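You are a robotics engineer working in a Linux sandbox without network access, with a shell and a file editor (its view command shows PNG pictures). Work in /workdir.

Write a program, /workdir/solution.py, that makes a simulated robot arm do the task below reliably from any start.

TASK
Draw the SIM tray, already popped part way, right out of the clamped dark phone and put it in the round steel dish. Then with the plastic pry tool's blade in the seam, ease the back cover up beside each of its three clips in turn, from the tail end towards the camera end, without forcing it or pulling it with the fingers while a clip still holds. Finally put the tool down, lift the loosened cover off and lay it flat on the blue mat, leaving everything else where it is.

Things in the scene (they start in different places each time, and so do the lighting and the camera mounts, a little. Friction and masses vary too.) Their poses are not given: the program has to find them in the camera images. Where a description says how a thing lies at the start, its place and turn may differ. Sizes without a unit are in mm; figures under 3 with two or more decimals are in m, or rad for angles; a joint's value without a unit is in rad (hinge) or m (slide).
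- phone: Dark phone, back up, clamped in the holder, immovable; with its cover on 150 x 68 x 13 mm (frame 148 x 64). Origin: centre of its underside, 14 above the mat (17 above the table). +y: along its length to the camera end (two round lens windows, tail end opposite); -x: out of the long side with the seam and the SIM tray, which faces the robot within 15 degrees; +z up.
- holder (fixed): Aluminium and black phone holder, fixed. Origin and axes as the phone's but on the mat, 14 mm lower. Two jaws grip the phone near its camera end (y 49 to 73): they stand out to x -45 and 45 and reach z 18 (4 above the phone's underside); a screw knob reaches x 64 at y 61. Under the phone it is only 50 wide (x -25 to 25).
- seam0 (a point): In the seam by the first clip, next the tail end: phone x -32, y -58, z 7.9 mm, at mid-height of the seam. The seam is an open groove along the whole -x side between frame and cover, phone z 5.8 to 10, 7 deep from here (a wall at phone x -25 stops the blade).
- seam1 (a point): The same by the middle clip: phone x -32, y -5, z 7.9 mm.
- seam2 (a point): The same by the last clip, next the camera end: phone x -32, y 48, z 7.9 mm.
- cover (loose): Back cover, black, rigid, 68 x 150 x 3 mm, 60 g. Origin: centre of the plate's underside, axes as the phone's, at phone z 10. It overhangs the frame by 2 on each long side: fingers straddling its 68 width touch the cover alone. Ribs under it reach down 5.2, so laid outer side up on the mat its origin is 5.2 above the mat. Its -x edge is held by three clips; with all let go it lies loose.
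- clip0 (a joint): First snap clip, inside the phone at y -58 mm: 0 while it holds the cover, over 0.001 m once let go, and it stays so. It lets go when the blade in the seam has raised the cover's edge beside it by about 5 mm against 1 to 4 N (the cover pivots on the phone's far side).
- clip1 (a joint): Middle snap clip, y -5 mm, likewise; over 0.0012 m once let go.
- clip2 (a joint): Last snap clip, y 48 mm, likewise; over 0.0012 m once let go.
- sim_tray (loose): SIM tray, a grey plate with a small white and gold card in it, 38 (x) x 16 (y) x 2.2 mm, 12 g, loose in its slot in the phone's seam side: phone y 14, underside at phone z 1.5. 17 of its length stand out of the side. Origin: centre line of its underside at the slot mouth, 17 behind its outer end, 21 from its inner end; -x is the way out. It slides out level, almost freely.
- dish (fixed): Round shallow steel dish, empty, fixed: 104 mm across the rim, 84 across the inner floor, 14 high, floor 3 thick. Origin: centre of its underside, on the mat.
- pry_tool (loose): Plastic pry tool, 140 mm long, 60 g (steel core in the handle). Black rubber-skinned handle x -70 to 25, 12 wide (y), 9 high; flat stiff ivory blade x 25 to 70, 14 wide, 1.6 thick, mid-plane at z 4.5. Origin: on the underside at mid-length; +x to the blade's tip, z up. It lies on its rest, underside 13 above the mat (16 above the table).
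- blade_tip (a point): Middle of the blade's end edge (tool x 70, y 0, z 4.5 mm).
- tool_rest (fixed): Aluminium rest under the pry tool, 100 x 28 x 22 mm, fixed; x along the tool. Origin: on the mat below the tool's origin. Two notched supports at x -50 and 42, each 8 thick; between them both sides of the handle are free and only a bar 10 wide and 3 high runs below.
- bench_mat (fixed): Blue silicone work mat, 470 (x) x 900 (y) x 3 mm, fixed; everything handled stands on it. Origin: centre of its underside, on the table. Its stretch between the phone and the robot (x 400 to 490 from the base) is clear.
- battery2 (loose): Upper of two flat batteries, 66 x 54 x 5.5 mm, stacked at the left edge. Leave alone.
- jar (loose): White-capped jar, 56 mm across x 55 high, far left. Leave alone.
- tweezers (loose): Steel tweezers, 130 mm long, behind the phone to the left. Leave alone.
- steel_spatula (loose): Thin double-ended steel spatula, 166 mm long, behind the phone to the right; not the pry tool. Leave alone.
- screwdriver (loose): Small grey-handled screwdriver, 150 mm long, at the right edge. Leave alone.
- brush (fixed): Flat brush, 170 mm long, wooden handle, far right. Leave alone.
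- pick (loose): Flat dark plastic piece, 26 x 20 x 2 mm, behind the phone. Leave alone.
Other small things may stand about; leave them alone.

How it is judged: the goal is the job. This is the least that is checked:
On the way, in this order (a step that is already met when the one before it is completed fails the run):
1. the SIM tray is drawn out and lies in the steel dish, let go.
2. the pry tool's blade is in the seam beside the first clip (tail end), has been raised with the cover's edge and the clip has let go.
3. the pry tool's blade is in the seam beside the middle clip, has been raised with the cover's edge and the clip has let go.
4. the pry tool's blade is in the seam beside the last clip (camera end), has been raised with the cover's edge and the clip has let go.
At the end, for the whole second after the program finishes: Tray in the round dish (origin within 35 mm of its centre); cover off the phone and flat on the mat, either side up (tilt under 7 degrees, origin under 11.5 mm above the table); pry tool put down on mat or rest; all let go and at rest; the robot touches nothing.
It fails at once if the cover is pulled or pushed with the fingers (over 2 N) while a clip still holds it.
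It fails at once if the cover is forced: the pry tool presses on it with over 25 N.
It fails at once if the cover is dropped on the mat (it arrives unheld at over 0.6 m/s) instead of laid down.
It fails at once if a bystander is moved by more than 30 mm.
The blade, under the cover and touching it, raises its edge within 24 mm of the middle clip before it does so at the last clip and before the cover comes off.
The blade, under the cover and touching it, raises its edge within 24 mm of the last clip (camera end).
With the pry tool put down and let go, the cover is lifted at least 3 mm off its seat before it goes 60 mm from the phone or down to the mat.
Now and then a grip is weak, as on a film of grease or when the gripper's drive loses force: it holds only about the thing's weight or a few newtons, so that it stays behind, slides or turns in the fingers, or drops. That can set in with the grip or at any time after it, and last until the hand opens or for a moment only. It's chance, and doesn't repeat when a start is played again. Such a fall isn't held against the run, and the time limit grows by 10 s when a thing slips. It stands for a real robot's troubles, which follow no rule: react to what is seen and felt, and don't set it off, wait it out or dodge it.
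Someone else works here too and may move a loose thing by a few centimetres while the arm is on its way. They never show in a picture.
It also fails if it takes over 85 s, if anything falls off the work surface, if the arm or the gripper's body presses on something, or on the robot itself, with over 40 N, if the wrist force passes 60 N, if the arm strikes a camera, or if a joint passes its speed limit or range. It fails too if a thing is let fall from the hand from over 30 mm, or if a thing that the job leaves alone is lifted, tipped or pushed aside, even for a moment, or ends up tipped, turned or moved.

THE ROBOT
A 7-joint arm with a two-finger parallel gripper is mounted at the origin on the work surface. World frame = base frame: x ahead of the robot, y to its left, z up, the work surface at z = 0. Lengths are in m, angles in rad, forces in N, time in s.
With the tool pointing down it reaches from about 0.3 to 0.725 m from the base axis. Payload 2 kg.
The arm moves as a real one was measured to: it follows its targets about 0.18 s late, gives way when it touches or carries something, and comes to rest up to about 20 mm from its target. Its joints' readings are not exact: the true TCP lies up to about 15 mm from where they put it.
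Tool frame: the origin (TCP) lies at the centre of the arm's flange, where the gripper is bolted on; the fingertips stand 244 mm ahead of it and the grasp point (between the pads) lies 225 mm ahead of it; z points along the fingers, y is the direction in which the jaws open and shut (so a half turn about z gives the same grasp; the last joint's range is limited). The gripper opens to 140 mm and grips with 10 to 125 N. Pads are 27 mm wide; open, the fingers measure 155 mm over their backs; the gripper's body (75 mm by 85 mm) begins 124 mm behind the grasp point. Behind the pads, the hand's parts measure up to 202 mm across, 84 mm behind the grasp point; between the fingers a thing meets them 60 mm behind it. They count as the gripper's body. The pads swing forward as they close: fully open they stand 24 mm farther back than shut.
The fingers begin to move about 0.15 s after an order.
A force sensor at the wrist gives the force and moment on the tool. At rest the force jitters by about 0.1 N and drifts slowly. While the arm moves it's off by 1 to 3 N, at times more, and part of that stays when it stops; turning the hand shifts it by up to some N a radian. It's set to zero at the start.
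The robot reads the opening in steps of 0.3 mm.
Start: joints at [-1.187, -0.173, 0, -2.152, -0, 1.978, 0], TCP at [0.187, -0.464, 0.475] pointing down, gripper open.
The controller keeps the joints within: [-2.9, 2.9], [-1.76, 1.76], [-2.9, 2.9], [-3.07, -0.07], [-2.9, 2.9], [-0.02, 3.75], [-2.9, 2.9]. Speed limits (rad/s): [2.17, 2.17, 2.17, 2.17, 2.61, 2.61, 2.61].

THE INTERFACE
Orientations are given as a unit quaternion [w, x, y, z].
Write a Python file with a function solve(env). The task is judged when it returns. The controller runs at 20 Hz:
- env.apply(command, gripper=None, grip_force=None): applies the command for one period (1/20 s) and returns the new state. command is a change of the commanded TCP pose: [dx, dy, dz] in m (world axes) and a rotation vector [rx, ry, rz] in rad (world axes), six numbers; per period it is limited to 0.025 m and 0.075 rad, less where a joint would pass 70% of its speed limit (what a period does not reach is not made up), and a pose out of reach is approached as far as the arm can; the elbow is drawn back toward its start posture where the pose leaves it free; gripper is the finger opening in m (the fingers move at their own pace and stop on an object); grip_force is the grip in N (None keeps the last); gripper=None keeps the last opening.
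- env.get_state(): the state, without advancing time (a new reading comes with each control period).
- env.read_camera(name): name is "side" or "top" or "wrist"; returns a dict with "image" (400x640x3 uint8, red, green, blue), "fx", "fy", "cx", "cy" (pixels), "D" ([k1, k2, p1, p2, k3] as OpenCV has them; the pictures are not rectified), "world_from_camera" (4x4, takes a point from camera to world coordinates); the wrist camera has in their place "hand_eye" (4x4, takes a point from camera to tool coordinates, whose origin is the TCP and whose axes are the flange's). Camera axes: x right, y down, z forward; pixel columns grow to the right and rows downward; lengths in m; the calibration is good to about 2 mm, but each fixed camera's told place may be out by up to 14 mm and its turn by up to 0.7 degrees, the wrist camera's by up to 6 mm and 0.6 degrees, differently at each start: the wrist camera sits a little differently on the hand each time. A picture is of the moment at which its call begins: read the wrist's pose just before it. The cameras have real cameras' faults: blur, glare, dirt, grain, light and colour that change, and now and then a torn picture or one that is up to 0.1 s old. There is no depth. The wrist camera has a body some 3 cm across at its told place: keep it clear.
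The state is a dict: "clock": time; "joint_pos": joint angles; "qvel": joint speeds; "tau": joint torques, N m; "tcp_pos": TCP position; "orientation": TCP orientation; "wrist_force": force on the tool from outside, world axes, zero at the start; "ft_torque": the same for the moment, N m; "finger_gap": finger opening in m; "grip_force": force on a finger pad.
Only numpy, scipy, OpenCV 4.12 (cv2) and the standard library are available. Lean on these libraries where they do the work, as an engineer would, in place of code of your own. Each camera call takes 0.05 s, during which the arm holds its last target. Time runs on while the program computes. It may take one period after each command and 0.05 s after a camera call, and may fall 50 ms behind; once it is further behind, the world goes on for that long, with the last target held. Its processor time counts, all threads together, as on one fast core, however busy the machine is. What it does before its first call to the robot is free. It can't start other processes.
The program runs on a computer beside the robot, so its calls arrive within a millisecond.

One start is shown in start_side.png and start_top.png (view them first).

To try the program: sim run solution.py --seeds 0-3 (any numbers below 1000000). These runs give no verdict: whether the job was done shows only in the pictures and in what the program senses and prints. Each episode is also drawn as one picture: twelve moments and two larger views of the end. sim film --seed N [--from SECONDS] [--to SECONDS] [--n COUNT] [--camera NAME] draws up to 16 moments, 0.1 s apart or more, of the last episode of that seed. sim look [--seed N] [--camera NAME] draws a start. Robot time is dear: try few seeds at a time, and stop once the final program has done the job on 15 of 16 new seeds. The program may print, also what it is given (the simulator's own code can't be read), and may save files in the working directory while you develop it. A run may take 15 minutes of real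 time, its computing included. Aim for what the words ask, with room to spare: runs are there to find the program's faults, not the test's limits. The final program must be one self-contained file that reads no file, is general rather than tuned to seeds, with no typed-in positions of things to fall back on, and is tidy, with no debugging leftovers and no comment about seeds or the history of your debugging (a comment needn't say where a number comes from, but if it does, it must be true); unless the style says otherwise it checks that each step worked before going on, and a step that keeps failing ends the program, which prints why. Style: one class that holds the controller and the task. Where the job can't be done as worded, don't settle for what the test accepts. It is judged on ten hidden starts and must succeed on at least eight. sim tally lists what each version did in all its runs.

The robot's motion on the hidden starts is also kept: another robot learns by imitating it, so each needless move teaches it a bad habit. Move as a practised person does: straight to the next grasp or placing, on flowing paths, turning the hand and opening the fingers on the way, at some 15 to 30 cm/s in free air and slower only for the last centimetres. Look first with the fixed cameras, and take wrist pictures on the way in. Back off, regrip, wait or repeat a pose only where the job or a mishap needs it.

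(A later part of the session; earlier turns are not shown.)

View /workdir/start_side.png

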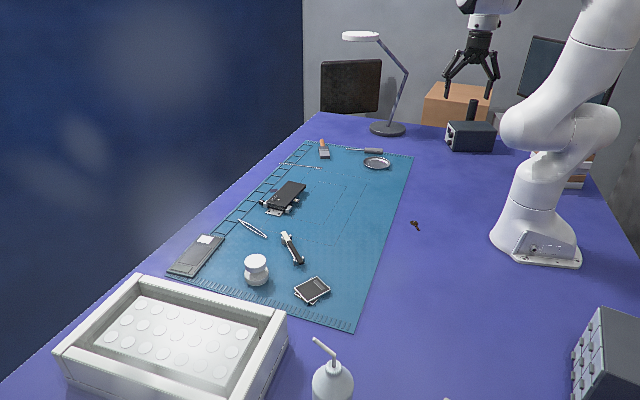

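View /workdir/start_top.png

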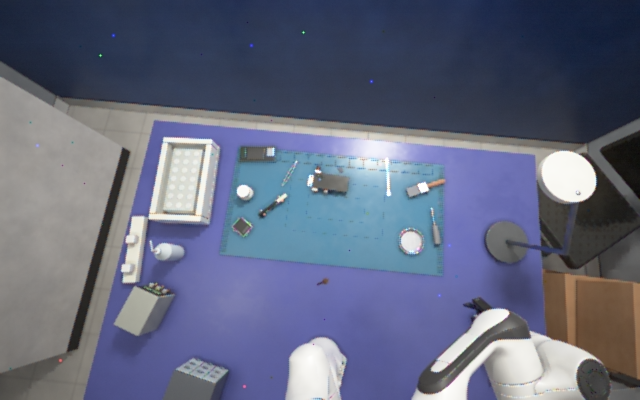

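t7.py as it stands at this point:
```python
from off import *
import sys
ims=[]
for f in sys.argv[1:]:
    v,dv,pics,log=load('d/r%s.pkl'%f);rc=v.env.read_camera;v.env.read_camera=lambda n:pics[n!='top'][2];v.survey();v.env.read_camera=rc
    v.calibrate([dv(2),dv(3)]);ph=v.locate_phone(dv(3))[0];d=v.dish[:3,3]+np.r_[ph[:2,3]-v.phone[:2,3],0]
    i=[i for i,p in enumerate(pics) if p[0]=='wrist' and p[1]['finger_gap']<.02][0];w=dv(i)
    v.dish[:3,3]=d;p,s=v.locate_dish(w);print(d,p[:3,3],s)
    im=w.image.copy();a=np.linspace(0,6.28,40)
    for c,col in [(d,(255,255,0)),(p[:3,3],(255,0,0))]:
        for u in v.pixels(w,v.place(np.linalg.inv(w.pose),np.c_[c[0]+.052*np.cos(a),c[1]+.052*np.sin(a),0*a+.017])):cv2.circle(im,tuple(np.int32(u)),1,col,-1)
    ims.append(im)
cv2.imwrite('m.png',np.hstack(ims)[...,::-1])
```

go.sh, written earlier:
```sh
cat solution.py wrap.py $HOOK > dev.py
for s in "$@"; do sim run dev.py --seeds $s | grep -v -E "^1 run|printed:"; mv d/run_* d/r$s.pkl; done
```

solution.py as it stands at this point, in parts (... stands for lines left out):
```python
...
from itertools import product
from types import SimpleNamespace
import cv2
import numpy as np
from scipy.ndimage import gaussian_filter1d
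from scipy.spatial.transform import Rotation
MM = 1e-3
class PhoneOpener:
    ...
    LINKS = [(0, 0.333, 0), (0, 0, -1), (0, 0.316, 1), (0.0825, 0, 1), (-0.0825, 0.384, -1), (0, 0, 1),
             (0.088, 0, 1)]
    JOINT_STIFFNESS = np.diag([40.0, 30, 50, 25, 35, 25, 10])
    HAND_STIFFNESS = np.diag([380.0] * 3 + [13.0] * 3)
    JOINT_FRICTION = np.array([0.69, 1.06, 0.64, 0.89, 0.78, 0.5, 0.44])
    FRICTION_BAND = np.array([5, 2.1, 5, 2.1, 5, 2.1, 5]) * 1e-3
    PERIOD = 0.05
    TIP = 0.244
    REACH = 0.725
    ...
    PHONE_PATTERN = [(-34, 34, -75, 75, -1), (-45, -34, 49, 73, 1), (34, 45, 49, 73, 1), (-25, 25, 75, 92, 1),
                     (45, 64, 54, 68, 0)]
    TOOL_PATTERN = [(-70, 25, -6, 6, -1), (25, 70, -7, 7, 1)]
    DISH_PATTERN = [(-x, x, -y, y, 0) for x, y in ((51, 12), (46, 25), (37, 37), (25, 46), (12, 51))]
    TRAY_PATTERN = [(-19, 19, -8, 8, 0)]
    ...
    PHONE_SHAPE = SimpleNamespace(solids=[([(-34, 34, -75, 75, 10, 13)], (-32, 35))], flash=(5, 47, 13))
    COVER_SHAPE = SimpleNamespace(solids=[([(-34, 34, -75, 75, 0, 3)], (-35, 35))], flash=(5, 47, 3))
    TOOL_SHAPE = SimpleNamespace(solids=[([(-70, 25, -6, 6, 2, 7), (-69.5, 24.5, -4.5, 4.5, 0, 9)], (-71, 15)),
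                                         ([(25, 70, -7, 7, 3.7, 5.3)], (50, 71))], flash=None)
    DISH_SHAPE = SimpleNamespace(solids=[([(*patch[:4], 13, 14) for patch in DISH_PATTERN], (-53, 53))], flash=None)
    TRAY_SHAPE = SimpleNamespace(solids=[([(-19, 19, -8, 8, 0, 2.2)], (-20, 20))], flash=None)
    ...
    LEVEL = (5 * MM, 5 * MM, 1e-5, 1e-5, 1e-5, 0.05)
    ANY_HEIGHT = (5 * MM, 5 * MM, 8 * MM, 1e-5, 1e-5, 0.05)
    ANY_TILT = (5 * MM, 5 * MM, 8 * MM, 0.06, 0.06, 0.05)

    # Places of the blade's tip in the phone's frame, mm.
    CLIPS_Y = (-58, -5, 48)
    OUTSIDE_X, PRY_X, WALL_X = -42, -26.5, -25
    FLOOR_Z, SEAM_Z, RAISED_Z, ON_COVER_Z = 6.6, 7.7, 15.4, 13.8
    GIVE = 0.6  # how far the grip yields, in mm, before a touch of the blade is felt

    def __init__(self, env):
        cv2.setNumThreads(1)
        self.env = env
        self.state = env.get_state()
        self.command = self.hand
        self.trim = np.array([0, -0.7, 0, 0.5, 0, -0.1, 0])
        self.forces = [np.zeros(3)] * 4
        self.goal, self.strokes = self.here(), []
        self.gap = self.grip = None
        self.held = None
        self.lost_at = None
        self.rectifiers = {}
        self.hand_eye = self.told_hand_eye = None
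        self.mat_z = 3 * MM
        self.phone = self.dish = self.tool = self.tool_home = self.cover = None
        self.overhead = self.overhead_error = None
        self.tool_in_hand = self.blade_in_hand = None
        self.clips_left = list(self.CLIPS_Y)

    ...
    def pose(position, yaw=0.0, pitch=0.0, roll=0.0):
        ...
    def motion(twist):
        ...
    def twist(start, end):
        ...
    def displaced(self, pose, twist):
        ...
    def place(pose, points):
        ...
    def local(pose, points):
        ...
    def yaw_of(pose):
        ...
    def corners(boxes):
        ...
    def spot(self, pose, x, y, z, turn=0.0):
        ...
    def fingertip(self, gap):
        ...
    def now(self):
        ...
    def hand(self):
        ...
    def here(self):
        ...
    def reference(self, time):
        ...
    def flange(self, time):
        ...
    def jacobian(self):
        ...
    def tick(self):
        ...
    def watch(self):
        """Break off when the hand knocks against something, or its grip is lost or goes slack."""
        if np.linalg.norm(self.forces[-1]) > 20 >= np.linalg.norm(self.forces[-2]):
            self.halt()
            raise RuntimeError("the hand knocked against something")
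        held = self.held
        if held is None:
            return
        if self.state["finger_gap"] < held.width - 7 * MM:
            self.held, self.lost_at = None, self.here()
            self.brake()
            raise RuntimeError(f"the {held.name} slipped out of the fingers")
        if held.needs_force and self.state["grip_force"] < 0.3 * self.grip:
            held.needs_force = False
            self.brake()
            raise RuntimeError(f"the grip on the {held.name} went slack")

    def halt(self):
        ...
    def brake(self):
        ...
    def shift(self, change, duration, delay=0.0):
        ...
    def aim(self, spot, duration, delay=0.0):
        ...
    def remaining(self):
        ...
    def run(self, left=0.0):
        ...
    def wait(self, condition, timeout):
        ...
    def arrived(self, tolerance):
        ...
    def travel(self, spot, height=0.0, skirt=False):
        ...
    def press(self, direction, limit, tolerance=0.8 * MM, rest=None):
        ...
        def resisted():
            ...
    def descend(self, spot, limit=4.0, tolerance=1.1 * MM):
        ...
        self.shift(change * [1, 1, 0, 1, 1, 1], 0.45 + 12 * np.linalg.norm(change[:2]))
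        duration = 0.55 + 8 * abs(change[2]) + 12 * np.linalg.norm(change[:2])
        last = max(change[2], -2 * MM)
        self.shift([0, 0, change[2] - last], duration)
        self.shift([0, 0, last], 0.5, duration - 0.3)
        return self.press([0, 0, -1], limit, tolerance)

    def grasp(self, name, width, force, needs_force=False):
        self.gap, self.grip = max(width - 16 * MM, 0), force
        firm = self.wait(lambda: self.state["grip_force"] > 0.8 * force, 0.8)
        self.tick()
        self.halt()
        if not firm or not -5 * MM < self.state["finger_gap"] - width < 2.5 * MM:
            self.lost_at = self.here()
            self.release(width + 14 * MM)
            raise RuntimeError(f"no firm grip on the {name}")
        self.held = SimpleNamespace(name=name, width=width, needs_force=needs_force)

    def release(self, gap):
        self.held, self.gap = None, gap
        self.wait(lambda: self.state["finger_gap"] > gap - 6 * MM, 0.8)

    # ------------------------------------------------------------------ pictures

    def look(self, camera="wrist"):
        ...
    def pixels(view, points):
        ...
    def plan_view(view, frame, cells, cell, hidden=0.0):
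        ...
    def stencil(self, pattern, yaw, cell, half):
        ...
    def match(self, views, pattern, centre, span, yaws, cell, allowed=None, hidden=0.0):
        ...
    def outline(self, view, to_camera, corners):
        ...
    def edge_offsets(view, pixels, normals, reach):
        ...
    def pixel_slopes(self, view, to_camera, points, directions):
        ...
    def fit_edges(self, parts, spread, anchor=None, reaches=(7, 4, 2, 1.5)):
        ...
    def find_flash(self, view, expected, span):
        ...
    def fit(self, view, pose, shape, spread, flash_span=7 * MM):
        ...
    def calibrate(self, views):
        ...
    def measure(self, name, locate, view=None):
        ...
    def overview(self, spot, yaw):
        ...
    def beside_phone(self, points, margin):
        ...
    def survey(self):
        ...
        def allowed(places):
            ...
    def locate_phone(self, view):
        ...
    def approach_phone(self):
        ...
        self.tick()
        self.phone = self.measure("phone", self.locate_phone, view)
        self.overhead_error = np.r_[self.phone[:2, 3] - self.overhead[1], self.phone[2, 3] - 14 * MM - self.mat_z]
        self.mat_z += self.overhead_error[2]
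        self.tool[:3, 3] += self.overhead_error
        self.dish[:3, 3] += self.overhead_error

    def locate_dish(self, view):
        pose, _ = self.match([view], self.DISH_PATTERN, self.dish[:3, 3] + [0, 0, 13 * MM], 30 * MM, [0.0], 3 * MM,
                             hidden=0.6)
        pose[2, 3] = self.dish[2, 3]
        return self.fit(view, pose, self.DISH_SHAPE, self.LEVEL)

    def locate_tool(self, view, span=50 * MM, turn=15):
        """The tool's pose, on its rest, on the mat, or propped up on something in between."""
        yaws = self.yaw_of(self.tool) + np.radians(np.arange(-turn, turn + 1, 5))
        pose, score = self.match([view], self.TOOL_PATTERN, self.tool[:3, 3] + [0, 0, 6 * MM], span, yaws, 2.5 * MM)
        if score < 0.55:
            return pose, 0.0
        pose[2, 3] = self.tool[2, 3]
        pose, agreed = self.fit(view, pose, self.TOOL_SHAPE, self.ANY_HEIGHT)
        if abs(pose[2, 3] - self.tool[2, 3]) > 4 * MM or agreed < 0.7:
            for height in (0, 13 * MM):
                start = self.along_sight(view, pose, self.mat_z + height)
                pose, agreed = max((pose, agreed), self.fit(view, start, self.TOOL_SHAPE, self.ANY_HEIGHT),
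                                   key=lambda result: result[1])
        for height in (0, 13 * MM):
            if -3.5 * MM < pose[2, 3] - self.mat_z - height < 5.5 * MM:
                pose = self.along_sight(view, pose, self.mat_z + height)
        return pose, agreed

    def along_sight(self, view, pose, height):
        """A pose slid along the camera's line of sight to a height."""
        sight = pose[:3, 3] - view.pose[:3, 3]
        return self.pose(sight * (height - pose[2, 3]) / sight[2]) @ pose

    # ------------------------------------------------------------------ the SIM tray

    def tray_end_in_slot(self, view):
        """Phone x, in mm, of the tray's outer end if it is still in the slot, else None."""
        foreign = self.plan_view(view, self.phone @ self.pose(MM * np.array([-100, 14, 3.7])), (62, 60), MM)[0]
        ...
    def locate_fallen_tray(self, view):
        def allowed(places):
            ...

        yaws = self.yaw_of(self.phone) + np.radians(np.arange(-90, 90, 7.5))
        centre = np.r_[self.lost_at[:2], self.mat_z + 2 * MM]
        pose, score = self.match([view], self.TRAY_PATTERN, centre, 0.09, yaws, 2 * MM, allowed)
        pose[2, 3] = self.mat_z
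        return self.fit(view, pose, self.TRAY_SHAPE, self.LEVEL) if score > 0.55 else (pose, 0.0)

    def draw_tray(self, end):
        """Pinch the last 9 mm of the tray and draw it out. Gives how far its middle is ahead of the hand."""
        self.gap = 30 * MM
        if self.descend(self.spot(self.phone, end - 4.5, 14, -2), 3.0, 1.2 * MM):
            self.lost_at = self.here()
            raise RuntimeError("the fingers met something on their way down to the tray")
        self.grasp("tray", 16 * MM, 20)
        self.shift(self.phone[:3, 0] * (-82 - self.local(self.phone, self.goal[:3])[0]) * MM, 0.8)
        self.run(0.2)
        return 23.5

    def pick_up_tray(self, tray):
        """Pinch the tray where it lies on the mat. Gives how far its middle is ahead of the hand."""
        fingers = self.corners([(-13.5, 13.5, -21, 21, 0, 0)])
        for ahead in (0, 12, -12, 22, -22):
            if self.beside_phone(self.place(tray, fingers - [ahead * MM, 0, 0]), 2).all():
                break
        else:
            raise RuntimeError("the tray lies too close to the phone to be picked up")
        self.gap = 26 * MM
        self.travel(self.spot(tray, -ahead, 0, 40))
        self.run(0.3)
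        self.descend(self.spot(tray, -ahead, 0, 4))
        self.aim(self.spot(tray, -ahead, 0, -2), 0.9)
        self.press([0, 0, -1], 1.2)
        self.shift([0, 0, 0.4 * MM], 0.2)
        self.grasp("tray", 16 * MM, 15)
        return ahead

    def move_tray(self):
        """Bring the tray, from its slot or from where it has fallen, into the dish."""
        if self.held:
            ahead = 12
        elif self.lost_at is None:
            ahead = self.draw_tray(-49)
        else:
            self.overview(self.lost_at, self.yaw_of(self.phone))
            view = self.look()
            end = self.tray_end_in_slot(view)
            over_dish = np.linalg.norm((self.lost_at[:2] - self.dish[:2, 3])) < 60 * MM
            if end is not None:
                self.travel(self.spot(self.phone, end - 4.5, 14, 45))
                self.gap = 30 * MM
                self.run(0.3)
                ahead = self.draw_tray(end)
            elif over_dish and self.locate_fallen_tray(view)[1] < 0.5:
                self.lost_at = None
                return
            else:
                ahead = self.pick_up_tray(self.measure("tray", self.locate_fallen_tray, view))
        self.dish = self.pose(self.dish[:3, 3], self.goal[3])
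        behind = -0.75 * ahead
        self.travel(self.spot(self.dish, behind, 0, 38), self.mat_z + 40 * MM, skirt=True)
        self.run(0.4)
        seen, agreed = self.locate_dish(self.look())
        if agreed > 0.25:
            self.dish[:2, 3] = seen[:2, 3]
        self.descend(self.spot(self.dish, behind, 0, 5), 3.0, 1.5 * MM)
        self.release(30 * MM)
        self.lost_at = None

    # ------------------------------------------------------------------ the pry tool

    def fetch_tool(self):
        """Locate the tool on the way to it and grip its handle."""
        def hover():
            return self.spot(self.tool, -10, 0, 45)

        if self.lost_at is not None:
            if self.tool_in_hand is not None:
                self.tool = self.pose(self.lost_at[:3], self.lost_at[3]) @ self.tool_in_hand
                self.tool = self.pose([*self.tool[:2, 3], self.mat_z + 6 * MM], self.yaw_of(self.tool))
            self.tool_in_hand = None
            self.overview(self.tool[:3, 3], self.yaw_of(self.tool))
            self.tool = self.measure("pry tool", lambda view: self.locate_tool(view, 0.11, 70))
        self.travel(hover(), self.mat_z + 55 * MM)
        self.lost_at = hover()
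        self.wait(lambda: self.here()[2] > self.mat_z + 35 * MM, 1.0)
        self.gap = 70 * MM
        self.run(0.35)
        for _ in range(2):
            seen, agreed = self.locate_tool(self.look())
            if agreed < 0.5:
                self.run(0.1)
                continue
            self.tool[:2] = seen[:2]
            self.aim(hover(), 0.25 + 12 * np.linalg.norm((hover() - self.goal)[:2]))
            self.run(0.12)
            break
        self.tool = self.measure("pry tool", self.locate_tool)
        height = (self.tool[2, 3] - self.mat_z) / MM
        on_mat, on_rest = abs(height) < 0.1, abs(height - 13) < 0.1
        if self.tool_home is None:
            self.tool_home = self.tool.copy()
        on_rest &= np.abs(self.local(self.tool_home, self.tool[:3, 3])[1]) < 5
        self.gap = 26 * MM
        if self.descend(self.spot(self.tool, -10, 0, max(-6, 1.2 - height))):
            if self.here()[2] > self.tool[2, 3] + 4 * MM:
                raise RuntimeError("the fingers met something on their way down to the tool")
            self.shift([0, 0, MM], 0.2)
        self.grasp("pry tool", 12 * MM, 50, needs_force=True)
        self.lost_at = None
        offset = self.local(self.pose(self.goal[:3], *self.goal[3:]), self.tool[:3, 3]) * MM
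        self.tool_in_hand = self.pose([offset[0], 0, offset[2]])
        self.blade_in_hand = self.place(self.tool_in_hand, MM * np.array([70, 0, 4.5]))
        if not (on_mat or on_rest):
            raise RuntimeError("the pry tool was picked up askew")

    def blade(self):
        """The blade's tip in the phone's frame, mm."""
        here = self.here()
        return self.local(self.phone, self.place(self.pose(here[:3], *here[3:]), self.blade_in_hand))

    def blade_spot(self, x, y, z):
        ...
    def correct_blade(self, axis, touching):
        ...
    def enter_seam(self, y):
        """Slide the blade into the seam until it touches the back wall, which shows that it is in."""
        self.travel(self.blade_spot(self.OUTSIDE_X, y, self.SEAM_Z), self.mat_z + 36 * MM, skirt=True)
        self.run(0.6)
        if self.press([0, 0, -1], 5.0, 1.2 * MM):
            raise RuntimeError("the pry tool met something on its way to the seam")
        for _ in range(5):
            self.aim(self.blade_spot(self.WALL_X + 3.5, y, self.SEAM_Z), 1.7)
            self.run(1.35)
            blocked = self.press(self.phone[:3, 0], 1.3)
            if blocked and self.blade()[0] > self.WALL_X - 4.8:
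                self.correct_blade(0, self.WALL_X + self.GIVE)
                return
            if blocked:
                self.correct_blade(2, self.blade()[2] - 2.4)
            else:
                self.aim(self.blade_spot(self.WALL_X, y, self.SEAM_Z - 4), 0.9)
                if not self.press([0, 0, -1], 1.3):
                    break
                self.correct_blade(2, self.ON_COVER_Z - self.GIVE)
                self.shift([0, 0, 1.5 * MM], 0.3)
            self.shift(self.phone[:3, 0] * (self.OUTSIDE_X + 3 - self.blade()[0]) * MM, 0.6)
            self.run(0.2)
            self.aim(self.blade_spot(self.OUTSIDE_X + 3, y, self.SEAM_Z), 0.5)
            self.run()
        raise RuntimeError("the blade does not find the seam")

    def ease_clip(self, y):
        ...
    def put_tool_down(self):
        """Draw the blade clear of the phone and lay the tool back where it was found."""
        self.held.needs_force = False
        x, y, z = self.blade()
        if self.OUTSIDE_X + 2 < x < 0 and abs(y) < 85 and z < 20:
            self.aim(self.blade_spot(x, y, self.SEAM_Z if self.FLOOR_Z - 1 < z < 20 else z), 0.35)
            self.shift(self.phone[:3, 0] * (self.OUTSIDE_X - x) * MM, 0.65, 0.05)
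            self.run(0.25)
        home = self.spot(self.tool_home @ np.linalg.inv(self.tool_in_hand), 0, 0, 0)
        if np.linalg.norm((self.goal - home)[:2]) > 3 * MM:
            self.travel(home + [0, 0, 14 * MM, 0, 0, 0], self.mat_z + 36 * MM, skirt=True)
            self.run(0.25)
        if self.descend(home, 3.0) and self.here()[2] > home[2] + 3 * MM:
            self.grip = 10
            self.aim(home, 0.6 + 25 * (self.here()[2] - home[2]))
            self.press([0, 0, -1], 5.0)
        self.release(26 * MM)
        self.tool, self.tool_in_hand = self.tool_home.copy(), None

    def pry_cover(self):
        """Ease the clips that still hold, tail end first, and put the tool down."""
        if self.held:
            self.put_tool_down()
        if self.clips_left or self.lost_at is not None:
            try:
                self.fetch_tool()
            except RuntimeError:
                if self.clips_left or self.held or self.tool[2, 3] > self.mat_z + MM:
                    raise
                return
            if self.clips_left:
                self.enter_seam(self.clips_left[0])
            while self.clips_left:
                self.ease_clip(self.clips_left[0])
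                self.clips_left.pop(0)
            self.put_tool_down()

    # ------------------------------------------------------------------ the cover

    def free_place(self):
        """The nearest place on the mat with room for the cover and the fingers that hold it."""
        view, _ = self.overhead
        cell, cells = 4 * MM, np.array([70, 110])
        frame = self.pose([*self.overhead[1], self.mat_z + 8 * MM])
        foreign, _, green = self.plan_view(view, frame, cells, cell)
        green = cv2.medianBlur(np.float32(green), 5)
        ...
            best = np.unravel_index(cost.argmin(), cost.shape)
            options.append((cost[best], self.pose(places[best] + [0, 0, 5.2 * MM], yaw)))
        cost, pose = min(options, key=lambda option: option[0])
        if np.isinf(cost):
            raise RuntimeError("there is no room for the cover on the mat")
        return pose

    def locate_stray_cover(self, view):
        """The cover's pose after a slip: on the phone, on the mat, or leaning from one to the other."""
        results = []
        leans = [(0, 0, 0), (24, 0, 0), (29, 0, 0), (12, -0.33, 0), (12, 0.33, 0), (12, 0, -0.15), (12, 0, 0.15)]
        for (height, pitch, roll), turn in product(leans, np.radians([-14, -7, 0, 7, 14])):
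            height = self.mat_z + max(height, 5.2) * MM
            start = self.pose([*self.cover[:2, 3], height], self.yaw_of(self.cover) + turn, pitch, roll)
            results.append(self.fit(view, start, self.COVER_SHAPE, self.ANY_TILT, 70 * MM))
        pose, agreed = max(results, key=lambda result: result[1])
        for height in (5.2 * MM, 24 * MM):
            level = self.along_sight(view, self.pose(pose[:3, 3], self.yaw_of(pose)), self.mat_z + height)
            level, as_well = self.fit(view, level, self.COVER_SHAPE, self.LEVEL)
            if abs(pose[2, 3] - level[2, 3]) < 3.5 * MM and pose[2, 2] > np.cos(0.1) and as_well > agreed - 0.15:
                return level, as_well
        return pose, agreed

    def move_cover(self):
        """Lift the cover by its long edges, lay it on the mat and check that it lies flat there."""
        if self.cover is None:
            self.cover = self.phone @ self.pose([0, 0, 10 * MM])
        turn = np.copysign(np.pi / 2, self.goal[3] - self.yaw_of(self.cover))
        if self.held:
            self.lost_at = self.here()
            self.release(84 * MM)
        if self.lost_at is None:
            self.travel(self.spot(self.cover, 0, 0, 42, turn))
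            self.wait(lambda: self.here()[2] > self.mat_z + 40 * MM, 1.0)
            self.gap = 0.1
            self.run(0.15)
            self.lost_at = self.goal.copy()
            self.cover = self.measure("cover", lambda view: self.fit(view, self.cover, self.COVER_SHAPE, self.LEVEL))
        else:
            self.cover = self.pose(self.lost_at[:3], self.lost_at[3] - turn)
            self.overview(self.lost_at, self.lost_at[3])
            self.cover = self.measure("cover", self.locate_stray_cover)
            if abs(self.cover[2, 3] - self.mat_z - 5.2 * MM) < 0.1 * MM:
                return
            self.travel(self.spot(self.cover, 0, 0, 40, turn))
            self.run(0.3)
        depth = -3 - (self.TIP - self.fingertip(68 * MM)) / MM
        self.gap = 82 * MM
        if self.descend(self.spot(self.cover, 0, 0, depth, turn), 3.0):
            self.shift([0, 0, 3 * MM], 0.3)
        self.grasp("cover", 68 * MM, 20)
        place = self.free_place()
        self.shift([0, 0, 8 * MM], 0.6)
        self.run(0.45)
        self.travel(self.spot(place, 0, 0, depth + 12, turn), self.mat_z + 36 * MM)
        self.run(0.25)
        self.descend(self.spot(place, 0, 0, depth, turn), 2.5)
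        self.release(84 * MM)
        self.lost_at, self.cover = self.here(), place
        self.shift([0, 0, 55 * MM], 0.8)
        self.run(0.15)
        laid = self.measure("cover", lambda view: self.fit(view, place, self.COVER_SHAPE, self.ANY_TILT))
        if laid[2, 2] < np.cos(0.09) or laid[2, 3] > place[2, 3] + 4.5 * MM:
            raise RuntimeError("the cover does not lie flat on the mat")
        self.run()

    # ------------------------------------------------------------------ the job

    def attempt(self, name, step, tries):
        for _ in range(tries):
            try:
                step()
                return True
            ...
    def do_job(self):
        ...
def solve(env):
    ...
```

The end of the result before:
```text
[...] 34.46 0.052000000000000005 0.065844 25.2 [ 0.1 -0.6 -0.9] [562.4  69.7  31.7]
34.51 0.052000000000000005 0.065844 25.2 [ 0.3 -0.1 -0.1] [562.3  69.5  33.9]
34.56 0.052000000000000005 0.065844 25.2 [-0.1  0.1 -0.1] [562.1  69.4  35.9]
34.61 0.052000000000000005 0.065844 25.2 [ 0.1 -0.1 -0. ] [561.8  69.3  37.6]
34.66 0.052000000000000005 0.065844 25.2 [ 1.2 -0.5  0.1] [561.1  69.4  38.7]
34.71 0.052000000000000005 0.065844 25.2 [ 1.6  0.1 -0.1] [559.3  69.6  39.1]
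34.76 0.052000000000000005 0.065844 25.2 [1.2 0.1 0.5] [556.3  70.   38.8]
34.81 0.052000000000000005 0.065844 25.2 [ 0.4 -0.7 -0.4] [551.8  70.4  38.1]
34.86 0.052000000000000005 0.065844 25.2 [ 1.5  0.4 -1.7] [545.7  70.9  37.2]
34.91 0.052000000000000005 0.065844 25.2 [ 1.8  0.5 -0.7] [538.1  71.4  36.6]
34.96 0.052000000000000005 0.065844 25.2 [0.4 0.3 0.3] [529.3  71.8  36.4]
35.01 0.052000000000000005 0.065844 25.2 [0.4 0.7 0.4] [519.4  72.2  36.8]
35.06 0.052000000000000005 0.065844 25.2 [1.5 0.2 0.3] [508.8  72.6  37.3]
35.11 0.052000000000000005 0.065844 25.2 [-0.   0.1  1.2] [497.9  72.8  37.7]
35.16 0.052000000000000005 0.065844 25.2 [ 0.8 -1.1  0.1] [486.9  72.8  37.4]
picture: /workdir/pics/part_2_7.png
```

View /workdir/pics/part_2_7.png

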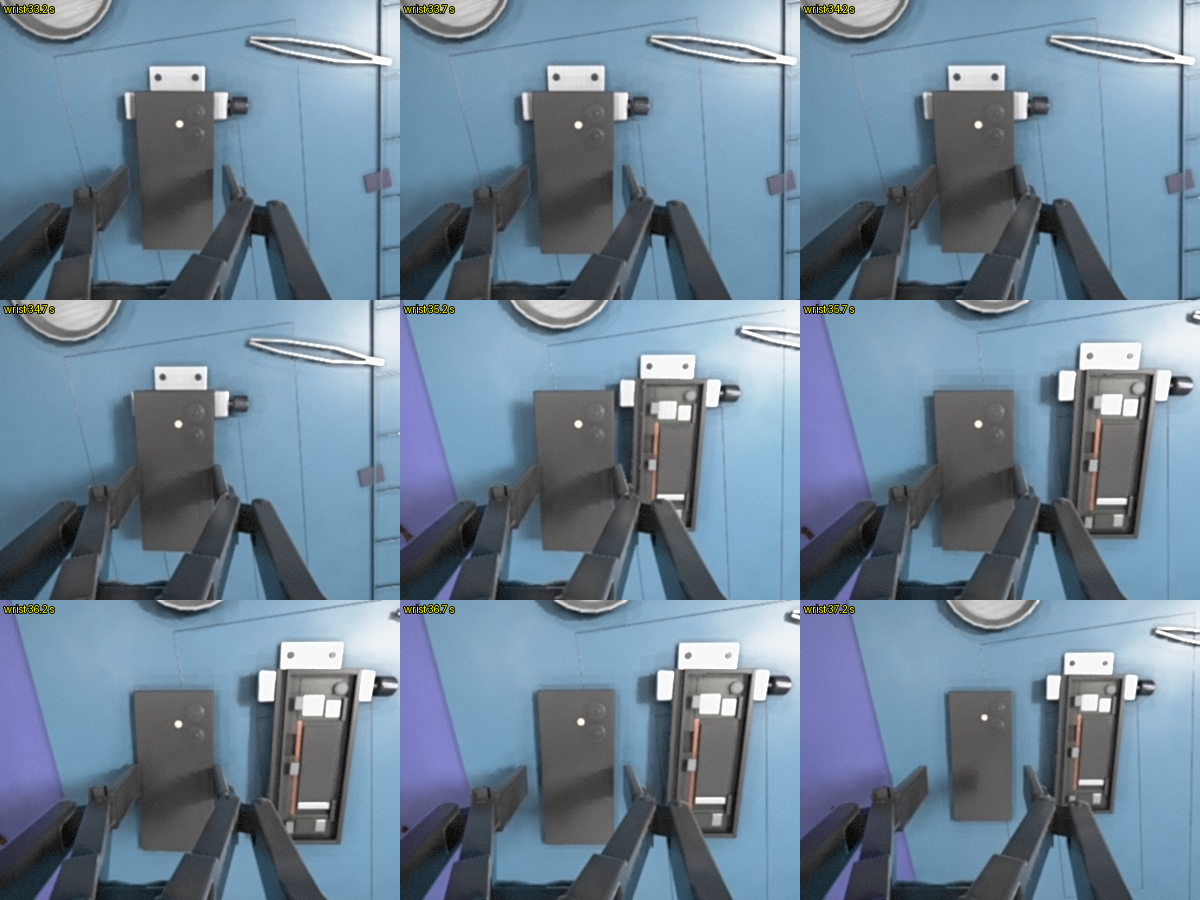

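```bash
cd /workdir; python3 - <<'E'
s=open('solution.py').read()
def rep(a,b):
    global s
    assert s.count(a)==1,(a,s.count(a));s=s.replace(a,b)
def between(a,b,new):
    global s
    i=s.index(a);j=s.index(b,i);s=s[:i]+new+s[j:]
rep("            held.needs_force = False\n            self.brake()","            held.needs_force, held.slack = False, True\n            self.brake()")
rep("width=width, needs_force=needs_force)","width=width, needs_force=needs_force, slack=False, taken=self.goal)")
rep("    def release(self, gap):","""    def set_down(self, spot, gap):
        \"\"\"Lower the held thing and let go. One that hangs askew touches early and is let swing level.\"\"\"
        self.held.needs_force = False
        if self.descend(spot, 3.0, 1.4 * MM) and self.here()[2] > spot[2] + 4 * MM:
            self.grip = 10
            self.aim(spot, 0.6 + 25 * (self.here()[2] - spot[2]))
            self.press([0, 0, -1], 4.0)
        self.release(gap)

    def release(self, gap):""")
rep("    def grasp(self, name, width, force, needs_force=False):\n","    def grasp(self, name, width, force, needs_force=True):\n        \"\"\"Close on a thing. While `needs_force` stays set, a grip that goes slack is a mishap.\"\"\"\n")
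rep("            self.lost_at = self.here()\n            self.release(width + 14 * MM)","            self.lost_at = self.here()\n            self.release(width + 12 * MM)")
between("    def locate_dish(","    def along_sight",'''    def locate_dish(self, view):
        pattern = [(*patch[:4], 1) for patch in self.DISH_PATTERN]
        pose, _ = self.match([view], pattern, self.dish[:3, 3] + [0, 0, 13 * MM], 16 * MM, [0.0], 2 * MM, hidden=0.6)
        pose[2, 3] = self.dish[2, 3]
        return self.fit(view, pose, self.DISH_SHAPE, self.LEVEL)

    def resting_heights(self, tool):
        """Heights at which the tool can lie level at that place: on the mat and perhaps on its rest."""
        at_home = self.tool_home is None or abs(self.local(self.tool_home, tool[:3, 3])[1]) < 6
        return [self.mat_z, self.mat_z + 13 * MM] if at_home else [self.mat_z]

    def locate_tool(self, view, span=50 * MM, turn=15):
        """The tool's pose: on its rest, on the mat, or else propped up on something."""
        yaws = self.yaw_of(self.tool) + np.radians(np.arange(-turn, turn + 1, 5))
        pose, score = self.match([view], self.TOOL_PATTERN, self.tool[:3, 3] + [0, 0, 6 * MM], span, yaws, 2.5 * MM)
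        if score < 0.55:
            return pose, 0.0
        pose[2, 3] = self.tool[2, 3]
        fits = [self.fit(view, pose, self.TOOL_SHAPE, self.ANY_HEIGHT)]
        if abs(fits[0][0][2, 3] - pose[2, 3]) > 4 * MM or fits[0][1] < 0.8:
            fits += [self.fit(view, self.along_sight(view, fits[0][0], self.mat_z + height), self.TOOL_SHAPE,
                              self.ANY_HEIGHT) for height in (0, 13 * MM)]
        pose, agreed = max(fits, key=lambda fit: fit[1])
        for height in self.resting_heights(pose):
            if -4 * MM < pose[2, 3] - height < 5.5 * MM:
                return self.along_sight(view, pose, height), agreed
        return pose, agreed

''')
between("    def draw_tray(","    def pick_up_tray",'''    def draw_tray(self, end):
        """Pinch the last 9 mm of the tray, whose end is at phone x `end`, and draw it out."""
        self.gap, self.tray_end, self.tray_ahead = 30 * MM, end, 23.5
        if self.descend(self.spot(self.phone, end - 4.5, 14, -2.5), 3.0, 1.3 * MM):
            self.lost_at = self.here()
            raise RuntimeError("the fingers met something on their way down to the tray")
        self.grasp("tray", 16 * MM, 20)
        self.shift(self.phone[:3, 0] * (-82 - self.local(self.phone, self.goal[:3])[0]) * MM, 0.8)
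        self.run(0.45)
        self.held.needs_force = False
        self.run(0.2)

''')
rep('lies on the mat. Gives how far its middle is ahead of the hand."""','lies on the mat, keeping the fingers clear of the phone."""')
rep("""        self.gap = 26 * MM
        self.travel(self.spot(tray,""","""        self.gap, self.tray_ahead = 26 * MM, ahead
        self.travel(self.spot(tray,""")
rep("""16 * MM, 15)
        return ahead
""","""16 * MM, 15, needs_force=False)
""")
between("    def move_tray(","    # ------------------------------------------------------------------ the pry tool",'''    def recover_tray(self):
        """Look for the tray where it was lost and take it again, unless it has fallen into the dish."""
        self.overview(self.lost_at, self.yaw_of(self.phone))
        view = self.look()
        end = None if self.beside_phone(self.lost_at[:3], 70) else self.tray_end_in_slot(view)
        if end is not None:
            self.gap = 30 * MM
            self.travel(self.spot(self.phone, end - 4.5, 14, 45))
            self.run(0.3)
            self.draw_tray(end)
        elif np.linalg.norm(self.lost_at[:2] - self.dish[:2, 3]) > 60 * MM or self.locate_fallen_tray(view)[1] > 0.5:
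            self.pick_up_tray(self.measure("tray", self.locate_fallen_tray, view))

    def move_tray(self):
        """Bring the tray into the dish."""
        if self.held and self.held.slack:
            self.release(30 * MM)
            self.lost_at = None
        if not self.held and self.lost_at is None:
            self.draw_tray(self.tray_end)
        elif not self.held:
            self.recover_tray()
        if self.held:
            self.dish = self.pose(self.dish[:3, 3], self.goal[3])
            behind = -0.55 * self.tray_ahead
            self.travel(self.spot(self.dish, behind, 0, 38), self.mat_z + 38 * MM, skirt=True)
            self.run(0.3)
            seen, agreed = self.locate_dish(self.look())
            if agreed > 0.5:
                self.dish[:2, 3] = seen[:2, 3]
            self.set_down(self.spot(self.dish, behind, 0, 5), 28 * MM)
        self.lost_at = None

''')
between("    def fetch_tool(","    def blade(",'''    def search_tool(self):
        self.overview(self.tool[:3, 3], self.yaw_of(self.tool))
        self.tool = self.measure("pry tool", lambda view: self.locate_tool(view, 0.11, 70))

    def approach_tool(self):
        """Come to just above the tool's handle, locating it on the way."""
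        self.travel(self.spot(self.tool, -10, 0, 45), self.mat_z + 50 * MM)
        self.wait(lambda: self.here()[2] > self.mat_z + 30 * MM, 1.0)
        self.gap = 70 * MM
        for left in (0.35, 0.1):
            self.run(left)
            seen, agreed = self.locate_tool(self.look())
            if agreed > 0.5:
                self.tool[:2] = seen[:2]
                above = self.spot(self.tool, -10, 0, 45)
                self.aim(above, 0.25 + 12 * np.linalg.norm((above - self.goal)[:2]) + abs(above[3] - self.goal[3]))
                self.run(0.12)
                break
        self.tool = self.measure("pry tool", self.locate_tool)

    def tool_lies_level(self):
        return np.isclose(self.tool[2, 3], self.resting_heights(self.tool)).any()

    def take_tool(self):
        """Grip the tool's handle and see where the blade then is in the hand."""
        try:
            self.approach_tool()
        except RuntimeError:
            self.search_tool()
            self.approach_tool()
        if self.tool_home is None:
            self.tool_home = self.tool.copy()
        depth = -6 if self.beside_phone(self.place(self.tool, [-10 * MM, 0, 0]), 15) else 2
        depth = max(depth, (self.mat_z - self.tool[2, 3]) / MM + 1.3)
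        self.gap, self.tool_in_hand = 26 * MM, None
        if self.descend(self.spot(self.tool, -10, 0, depth)):
            if self.here()[2] > self.tool[2, 3] + 4 * MM:
                raise RuntimeError("the fingers met something on their way down to the tool")
            self.shift([0, 0, MM], 0.2)
        self.grasp("pry tool", 12 * MM, 50)
        view, fingers = self.look(), self.pose(self.goal[:3], *self.goal[3:])
        x, _, z = self.local(fingers, self.tool[:3, 3]) * MM
        seen, agreed = self.fit(view, fingers @ self.pose([x, 0, z]), self.TOOL_SHAPE, self.LEVEL)
        if agreed > 0.35:
            x = self.local(fingers, seen[:3, 3])[0] * MM
        self.tool_in_hand = self.pose([x, 0, z])
        self.blade_in_hand = self.place(self.tool_in_hand, MM * np.array([70, 0, 4.5]))
        if not self.tool_lies_level():
            raise RuntimeError("the pry tool lay askew and must be put straight first")

''')
s=s.replace("self.OUTSIDE_X, y, self.SEAM_Z","self.OUTSIDE_X, y, self.ENTRY_Z").replace("3.5, y, self.SEAM_Z","3.5, y, self.ENTRY_Z").replace("+ 3, y, self.SEAM_Z","+ 3, y, self.ENTRY_Z")
rep("FLOOR_Z, SEAM_Z, RAISED_Z, ON_COVER_Z = 6.6, 7.7,","FLOOR_Z, ENTRY_Z, SEAM_Z, RAISED_Z, ON_COVER_Z = 6.6, 7.3, 7.7,")
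between("        if self.descend(home, 3.0)","        self.tool, self.tool_in_hand = self.tool_home","        self.set_down(home, 26 * MM)\n")
between("    def pry_cover(","    # ------------------------------------------------------------------ the cover",'''    def pry_cover(self):
        """Ease the clips that still hold, tail end first, and put the tool down."""
        if self.held:
            self.put_tool_down()
        if self.lost_at is not None and self.tool_in_hand is not None:
            fallen = self.pose(self.lost_at[:3], self.lost_at[3]) @ self.tool_in_hand
            if np.linalg.norm(fallen[:2, 3] - self.tool[:2, 3]) > 10 * MM or not self.clips_left:
                self.tool = self.pose([*fallen[:2, 3], self.mat_z + 6 * MM], self.lost_at[3])
                self.search_tool()
        self.lost_at = None
        ends = self.place(self.tool, np.outer([-70, 0, 70], [MM, 0, 0]))
        if not self.clips_left and self.tool_lies_level() and self.beside_phone(ends, 20).all():
            return
        self.take_tool()
        if self.clips_left:
            self.enter_seam(self.clips_left[0])
        while self.clips_left:
            self.ease_clip(self.clips_left[0])
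            self.clips_left.pop(0)
        self.put_tool_down()

''')
between("    def move_cover(","    # ------------------------------------------------------------------ the job",'''    def approach_cover(self, turn):
        """Come to just above the cover, on its seat or wherever it was lost, and locate it."""
        if self.lost_at is not None:
            fallen = self.pose(self.lost_at[:3], self.lost_at[3] - turn)
            moved = np.linalg.norm(fallen[:2, 3] - self.cover[:2, 3]) > 5 * MM
        if self.lost_at is None or not moved:
            self.travel(self.spot(self.cover, 0, 0, 42, turn))
            self.wait(lambda: self.here()[2] > self.mat_z + 40 * MM, 1.0)
            self.gap = 0.1
            self.run(0.15)
            try:
                return self.measure("cover", lambda view: self.fit(view, self.cover, self.COVER_SHAPE, self.LEVEL))
            except RuntimeError:
                fallen = self.cover
        self.overview(fallen[:3, 3], self.yaw_of(fallen) + turn)
        return self.measure("cover", lambda view: self.locate_stray_cover(view, fallen))

    def move_cover(self):
        """Lift the cover by its long edges, lay it on the mat and see that it lies flat there."""
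        if self.cover is None:
            self.cover, self.lost_at = self.phone @ self.pose([0, 0, 10 * MM]), None
        turn = np.copysign(np.pi / 2, self.goal[3] - self.yaw_of(self.cover))
        depth = -4 - (self.TIP - self.fingertip(68 * MM)) / MM
        if self.held and self.held.slack:
            self.set_down(self.held.taken, 82 * MM)
        elif not self.held:
            self.cover, self.lost_at = self.approach_cover(turn), None
            if np.isclose(self.cover[2, 3], self.mat_z + 5.2 * MM):
                return
            if self.here()[2] > self.cover[2, 3] + 55 * MM:
                self.travel(self.spot(self.cover, 0, 0, 40, turn))
                self.run(0.3)
        if not self.held:
            self.gap = 82 * MM
            if self.descend(self.spot(self.cover, 0, 0, depth, turn), 3.0):
                self.shift(-self.hand[:3, 2] * (self.TIP - self.fingertip(82 * MM) + depth * MM + 5 * MM), 0.3)
            self.grasp("cover", 68 * MM, 20)
            self.shift([0, 0, 8 * MM], 0.6)
        place = self.free_place()
        self.run(0.45)
        self.travel(self.spot(place, 0, 0, depth + 14, turn), self.mat_z + 36 * MM)
        self.wait(lambda: np.linalg.norm((self.here() - self.held.taken)[:2]) > 3 * MM, 1.0)
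        self.held.needs_force = False
        self.run(0.25)
        self.set_down(self.spot(place, 0, 0, depth, turn), 84 * MM)
        self.cover = place
        self.shift([0, 0, 50 * MM], 0.8)
        self.run(0.1)
        self.measure("cover", lambda view: self.fit(view, place, self.COVER_SHAPE, self.LEVEL))

''')
rep("self.shift(-self.hand[:3, 2] * (self.TIP - self.fingertip(82 * MM) + depth * MM + 5 * MM), 0.3)","self.shift([0, 0, 3 * MM], 0.3)")
rep("def locate_stray_cover(self, view):","def locate_stray_cover(self, view, near):")
rep("self.pose([*self.cover[:2, 3], height], self.yaw_of(self.cover) + turn","self.pose([*near[:2, 3], height], self.yaw_of(near) + turn")
rep("        self.clips_left = list(self.CLIPS_Y)","        self.tray_end, self.tray_ahead = -49, None\n        self.clips_left = list(self.CLIPS_Y)")
open('solution.py','w').write(s)
E
python3 t7.py 2 4 5 6 7 9; cat > hk_drop.py <<'E'
import os
_dr={'t0':None,'done':0}
def HOOK(s,g,f):
    o=s.o;h=o.held
    if _dr['t0'] is None and h and h.name==WHAT and COND(o): _dr['t0']=o.now;_dr['w']=h.width;print('   >>> emulated drop at %.1f'%o.now)
    if _dr['t0'] is not None and o.now<_dr['t0']+.3: return _dr['w']+.006,f
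    return g,f
E
(echo "WHAT='tray';COND=lambda o:o.now>7.3"; cat hk_drop.py) > hk.py; HOOK=hk.py bash go.sh 12
(echo "WHAT='pry tool';COND=lambda o:o.tool_in_hand is not None and np.linalg.norm((o.here()-o.held.taken)[:2])>.08"; cat hk_drop.py) > hk.py; HOOK=hk.py bash go.sh 13
(echo "WHAT='cover';COND=lambda o:np.linalg.norm((o.here()-o.held.taken)[:2])>.012"; cat hk_drop.py) > hk.py; HOOK=hk.py bash go.sh 8
```

```text
[ 0.4571 -0.3098  0.003 ] [ 0.4564 -0.3009  0.003 ] 0.7611548556430446
[0.4578 0.252  0.003 ] [0.4574 0.2568 0.003 ] 0.5774278215223096
[0.5302 0.2931 0.003 ] [0.5362 0.2771 0.003 ] 0.0
[0.4232 0.2835 0.003 ] [0.4245 0.2892 0.003 ] 0.6666666666666666
[0.4872 0.2529 0.003 ] [0.4768 0.2516 0.003 ] 0.4325699745547074
[ 0.5628 -0.2641  0.003 ] [ 0.5496 -0.252   0.003 ] 0.21333333333333335
seed 12: ran (44.59 s, 0.19 s of it while the program computed)
  peaks (forces smoothed over 0.04 s; joint_speed as a share of its limit): {'wrist_N': 13.72, 'joint_speed': 0.58}
       4.4 phone [1.0, 0.98] [620.4  41.1  17. ] [-8.9 -0.  -0. ]
       >>> emulated drop at 7.3
    7.9 s, moving the tray: the tray slipped out of the fingers
       9.2 tray [0.65, 0.65] [541.8  84.    3. ] [ 1.4 -0.   0. ]
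    14.9 s, moving the tray: the hand knocked against something
       16.4 descend True [-0.1 -1.3  6. ]
       18.9 pry tool [0.94, 0.9] [517.5 210.4  16. ] [-8.6 -0.  -0. ]
       24.2 blade 0 [-26.3 -57.2   6.4] [-1.6  0.1  0.1]
       26.4 blade 2 [-26.6 -57.5   4.9] [-0.9 -0.   1.2]
       29.7 blade 2 [-26.5  -4.2   5.9] [-1.2 -0.2  2. ]
       32.5 blade 2 [-26.3  47.7   6.1] [-0.7  0.2  2. ]
       38.2 cover [0.8, 0.87] [619.9  40.3  27. ] [-9.2 -0.  -0. ]
       43.3 cover [0.91, 1.0] [508.4  68.6   8.2] [-9.1 -0.  -0. ]
    Done in 43.3 s.
seed 12 drawn, picture: /workdir/pics/film_42_12.png
seed 13: ran (38.43 s, 0.23 s of it while the program computed)
  peaks (forces smoothed over 0.04 s; joint_speed as a share of its limit): {'wrist_N': 12.21, 'joint_speed': 0.23}
       4.5 phone [0.65, 0.95] [651.7  20.1  17. ] [-7.4  0.  -0. ]
       13.2 pry tool [0.88, 0.88] [510.6 182.8  26.8] [-6.2 -0.  -0. ]
    14.6 s, prying the cover: the pry tool lay askew and must be put straight first
       15.9 descend True [-0.4 -0.6  3.6]
       17.4 pry tool [1.0, 0.98] [511.3 185.3  29.3] [-5.7  0.   0. ]
    18.9 s, prying the cover: the pry tool lay askew and must be put straight first
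       20.1 descend False [0.2 0.2 1.4]
       21.7 pry tool [0.92, 0.86] [511.3 187.4  30.4] [-5.7 -0.  -0. ]
    23.3 s, prying the cover: no firm grip on the pry tool
       24.6 pry tool [0.67, 0.69] [513.5 185.5  24.5] [-5.9 -0.   0. ]
    26.1 s, prying the cover: the pry tool lay askew and must be put straight first
       26.9 descend False [-0.2  0.6 -1.2]
       28.4 pry tool [0.78, 0.68] [512.8 185.4  23.4] [-6.3  0.   0. ]
    29.9 s, prying the cover: the pry tool lay askew and must be put straight first
       30.7 descend False [-0.3  0.3 -1.3]
       32.3 pry tool [0.81, 0.78] [511.5 188.7  29.9] [-4.2 -0.  -0. ]
    33.9 s, prying the cover: no firm grip on the pry tool
       35.3 pry tool [0.61, 0.61] [514.  183.   10.7] [-6.6  0.   0. ]
    37.1 s, prying the cover: no firm grip on the pry tool
    Stopped: prying the cover failed 7 times.
seed 13 drawn, picture: /workdir/pics/film_43_13.png
seed 8: ran (55.45 s, 0.6 s of it while the program computed)
  peaks (forces smoothed over 0.04 s; joint_speed as a share of its limit): {'wrist_N': 3.35, 'joint_speed': 0.55}
       4.5 phone [1.0, 1.0] [621.5  99.5  17. ] [ 9.3 -0.   0. ]
       5.9 descend False [-0.2 -1.  -0.2]
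       9.7 descend False [ 1.1 -0.6 -0.2]
       13.7 pry tool [0.84, 0.84] [ 530.8 -205.8   16. ] [-21.6  -0.   -0. ]
    20.4 s, prying the cover: the blade does not find the seam
       23.7 descend False [0.3 0.2 1. ]
       25.2 pry tool [0.93, 0.93] [ 527.8 -205.1   16. ] [-21.8  -0.   -0. ]
    26.9 s, prying the cover: the grip on the pry tool went slack
       30.0 pry tool [0.94, 0.94] [ 530.6 -206.1   16. ] [-21.8  -0.   -0. ]
       35.1 blade 0 [-25.5 -58.7   6.4] [-1.1  0.1  0.5]
       37.3 blade 2 [-26.6 -58.5   5.1] [-0.8  0.   1.6]
       40.1 blade 2 [-26.4  -5.5   6.1] [-0.2 -0.7  1.6]
       42.8 blade 2 [-26.3  47.5   6. ] [-1.3 -0.5  2. ]
       49.4 cover [0.78, 0.77] [621.9  97.2  27. ] [ 9.3 -0.  -0. ]
       >>> emulated drop at 51.8
    52.4 s, moving the cover: the cover slipped out of the fingers
       53.9 cover [0.94, 0.92] [540.4  77.1   8.2] [17.8 -0.   0. ]
    Done in 53.9 s.
seed 8 drawn, picture: /workdir/pics/film_44_8.png
```

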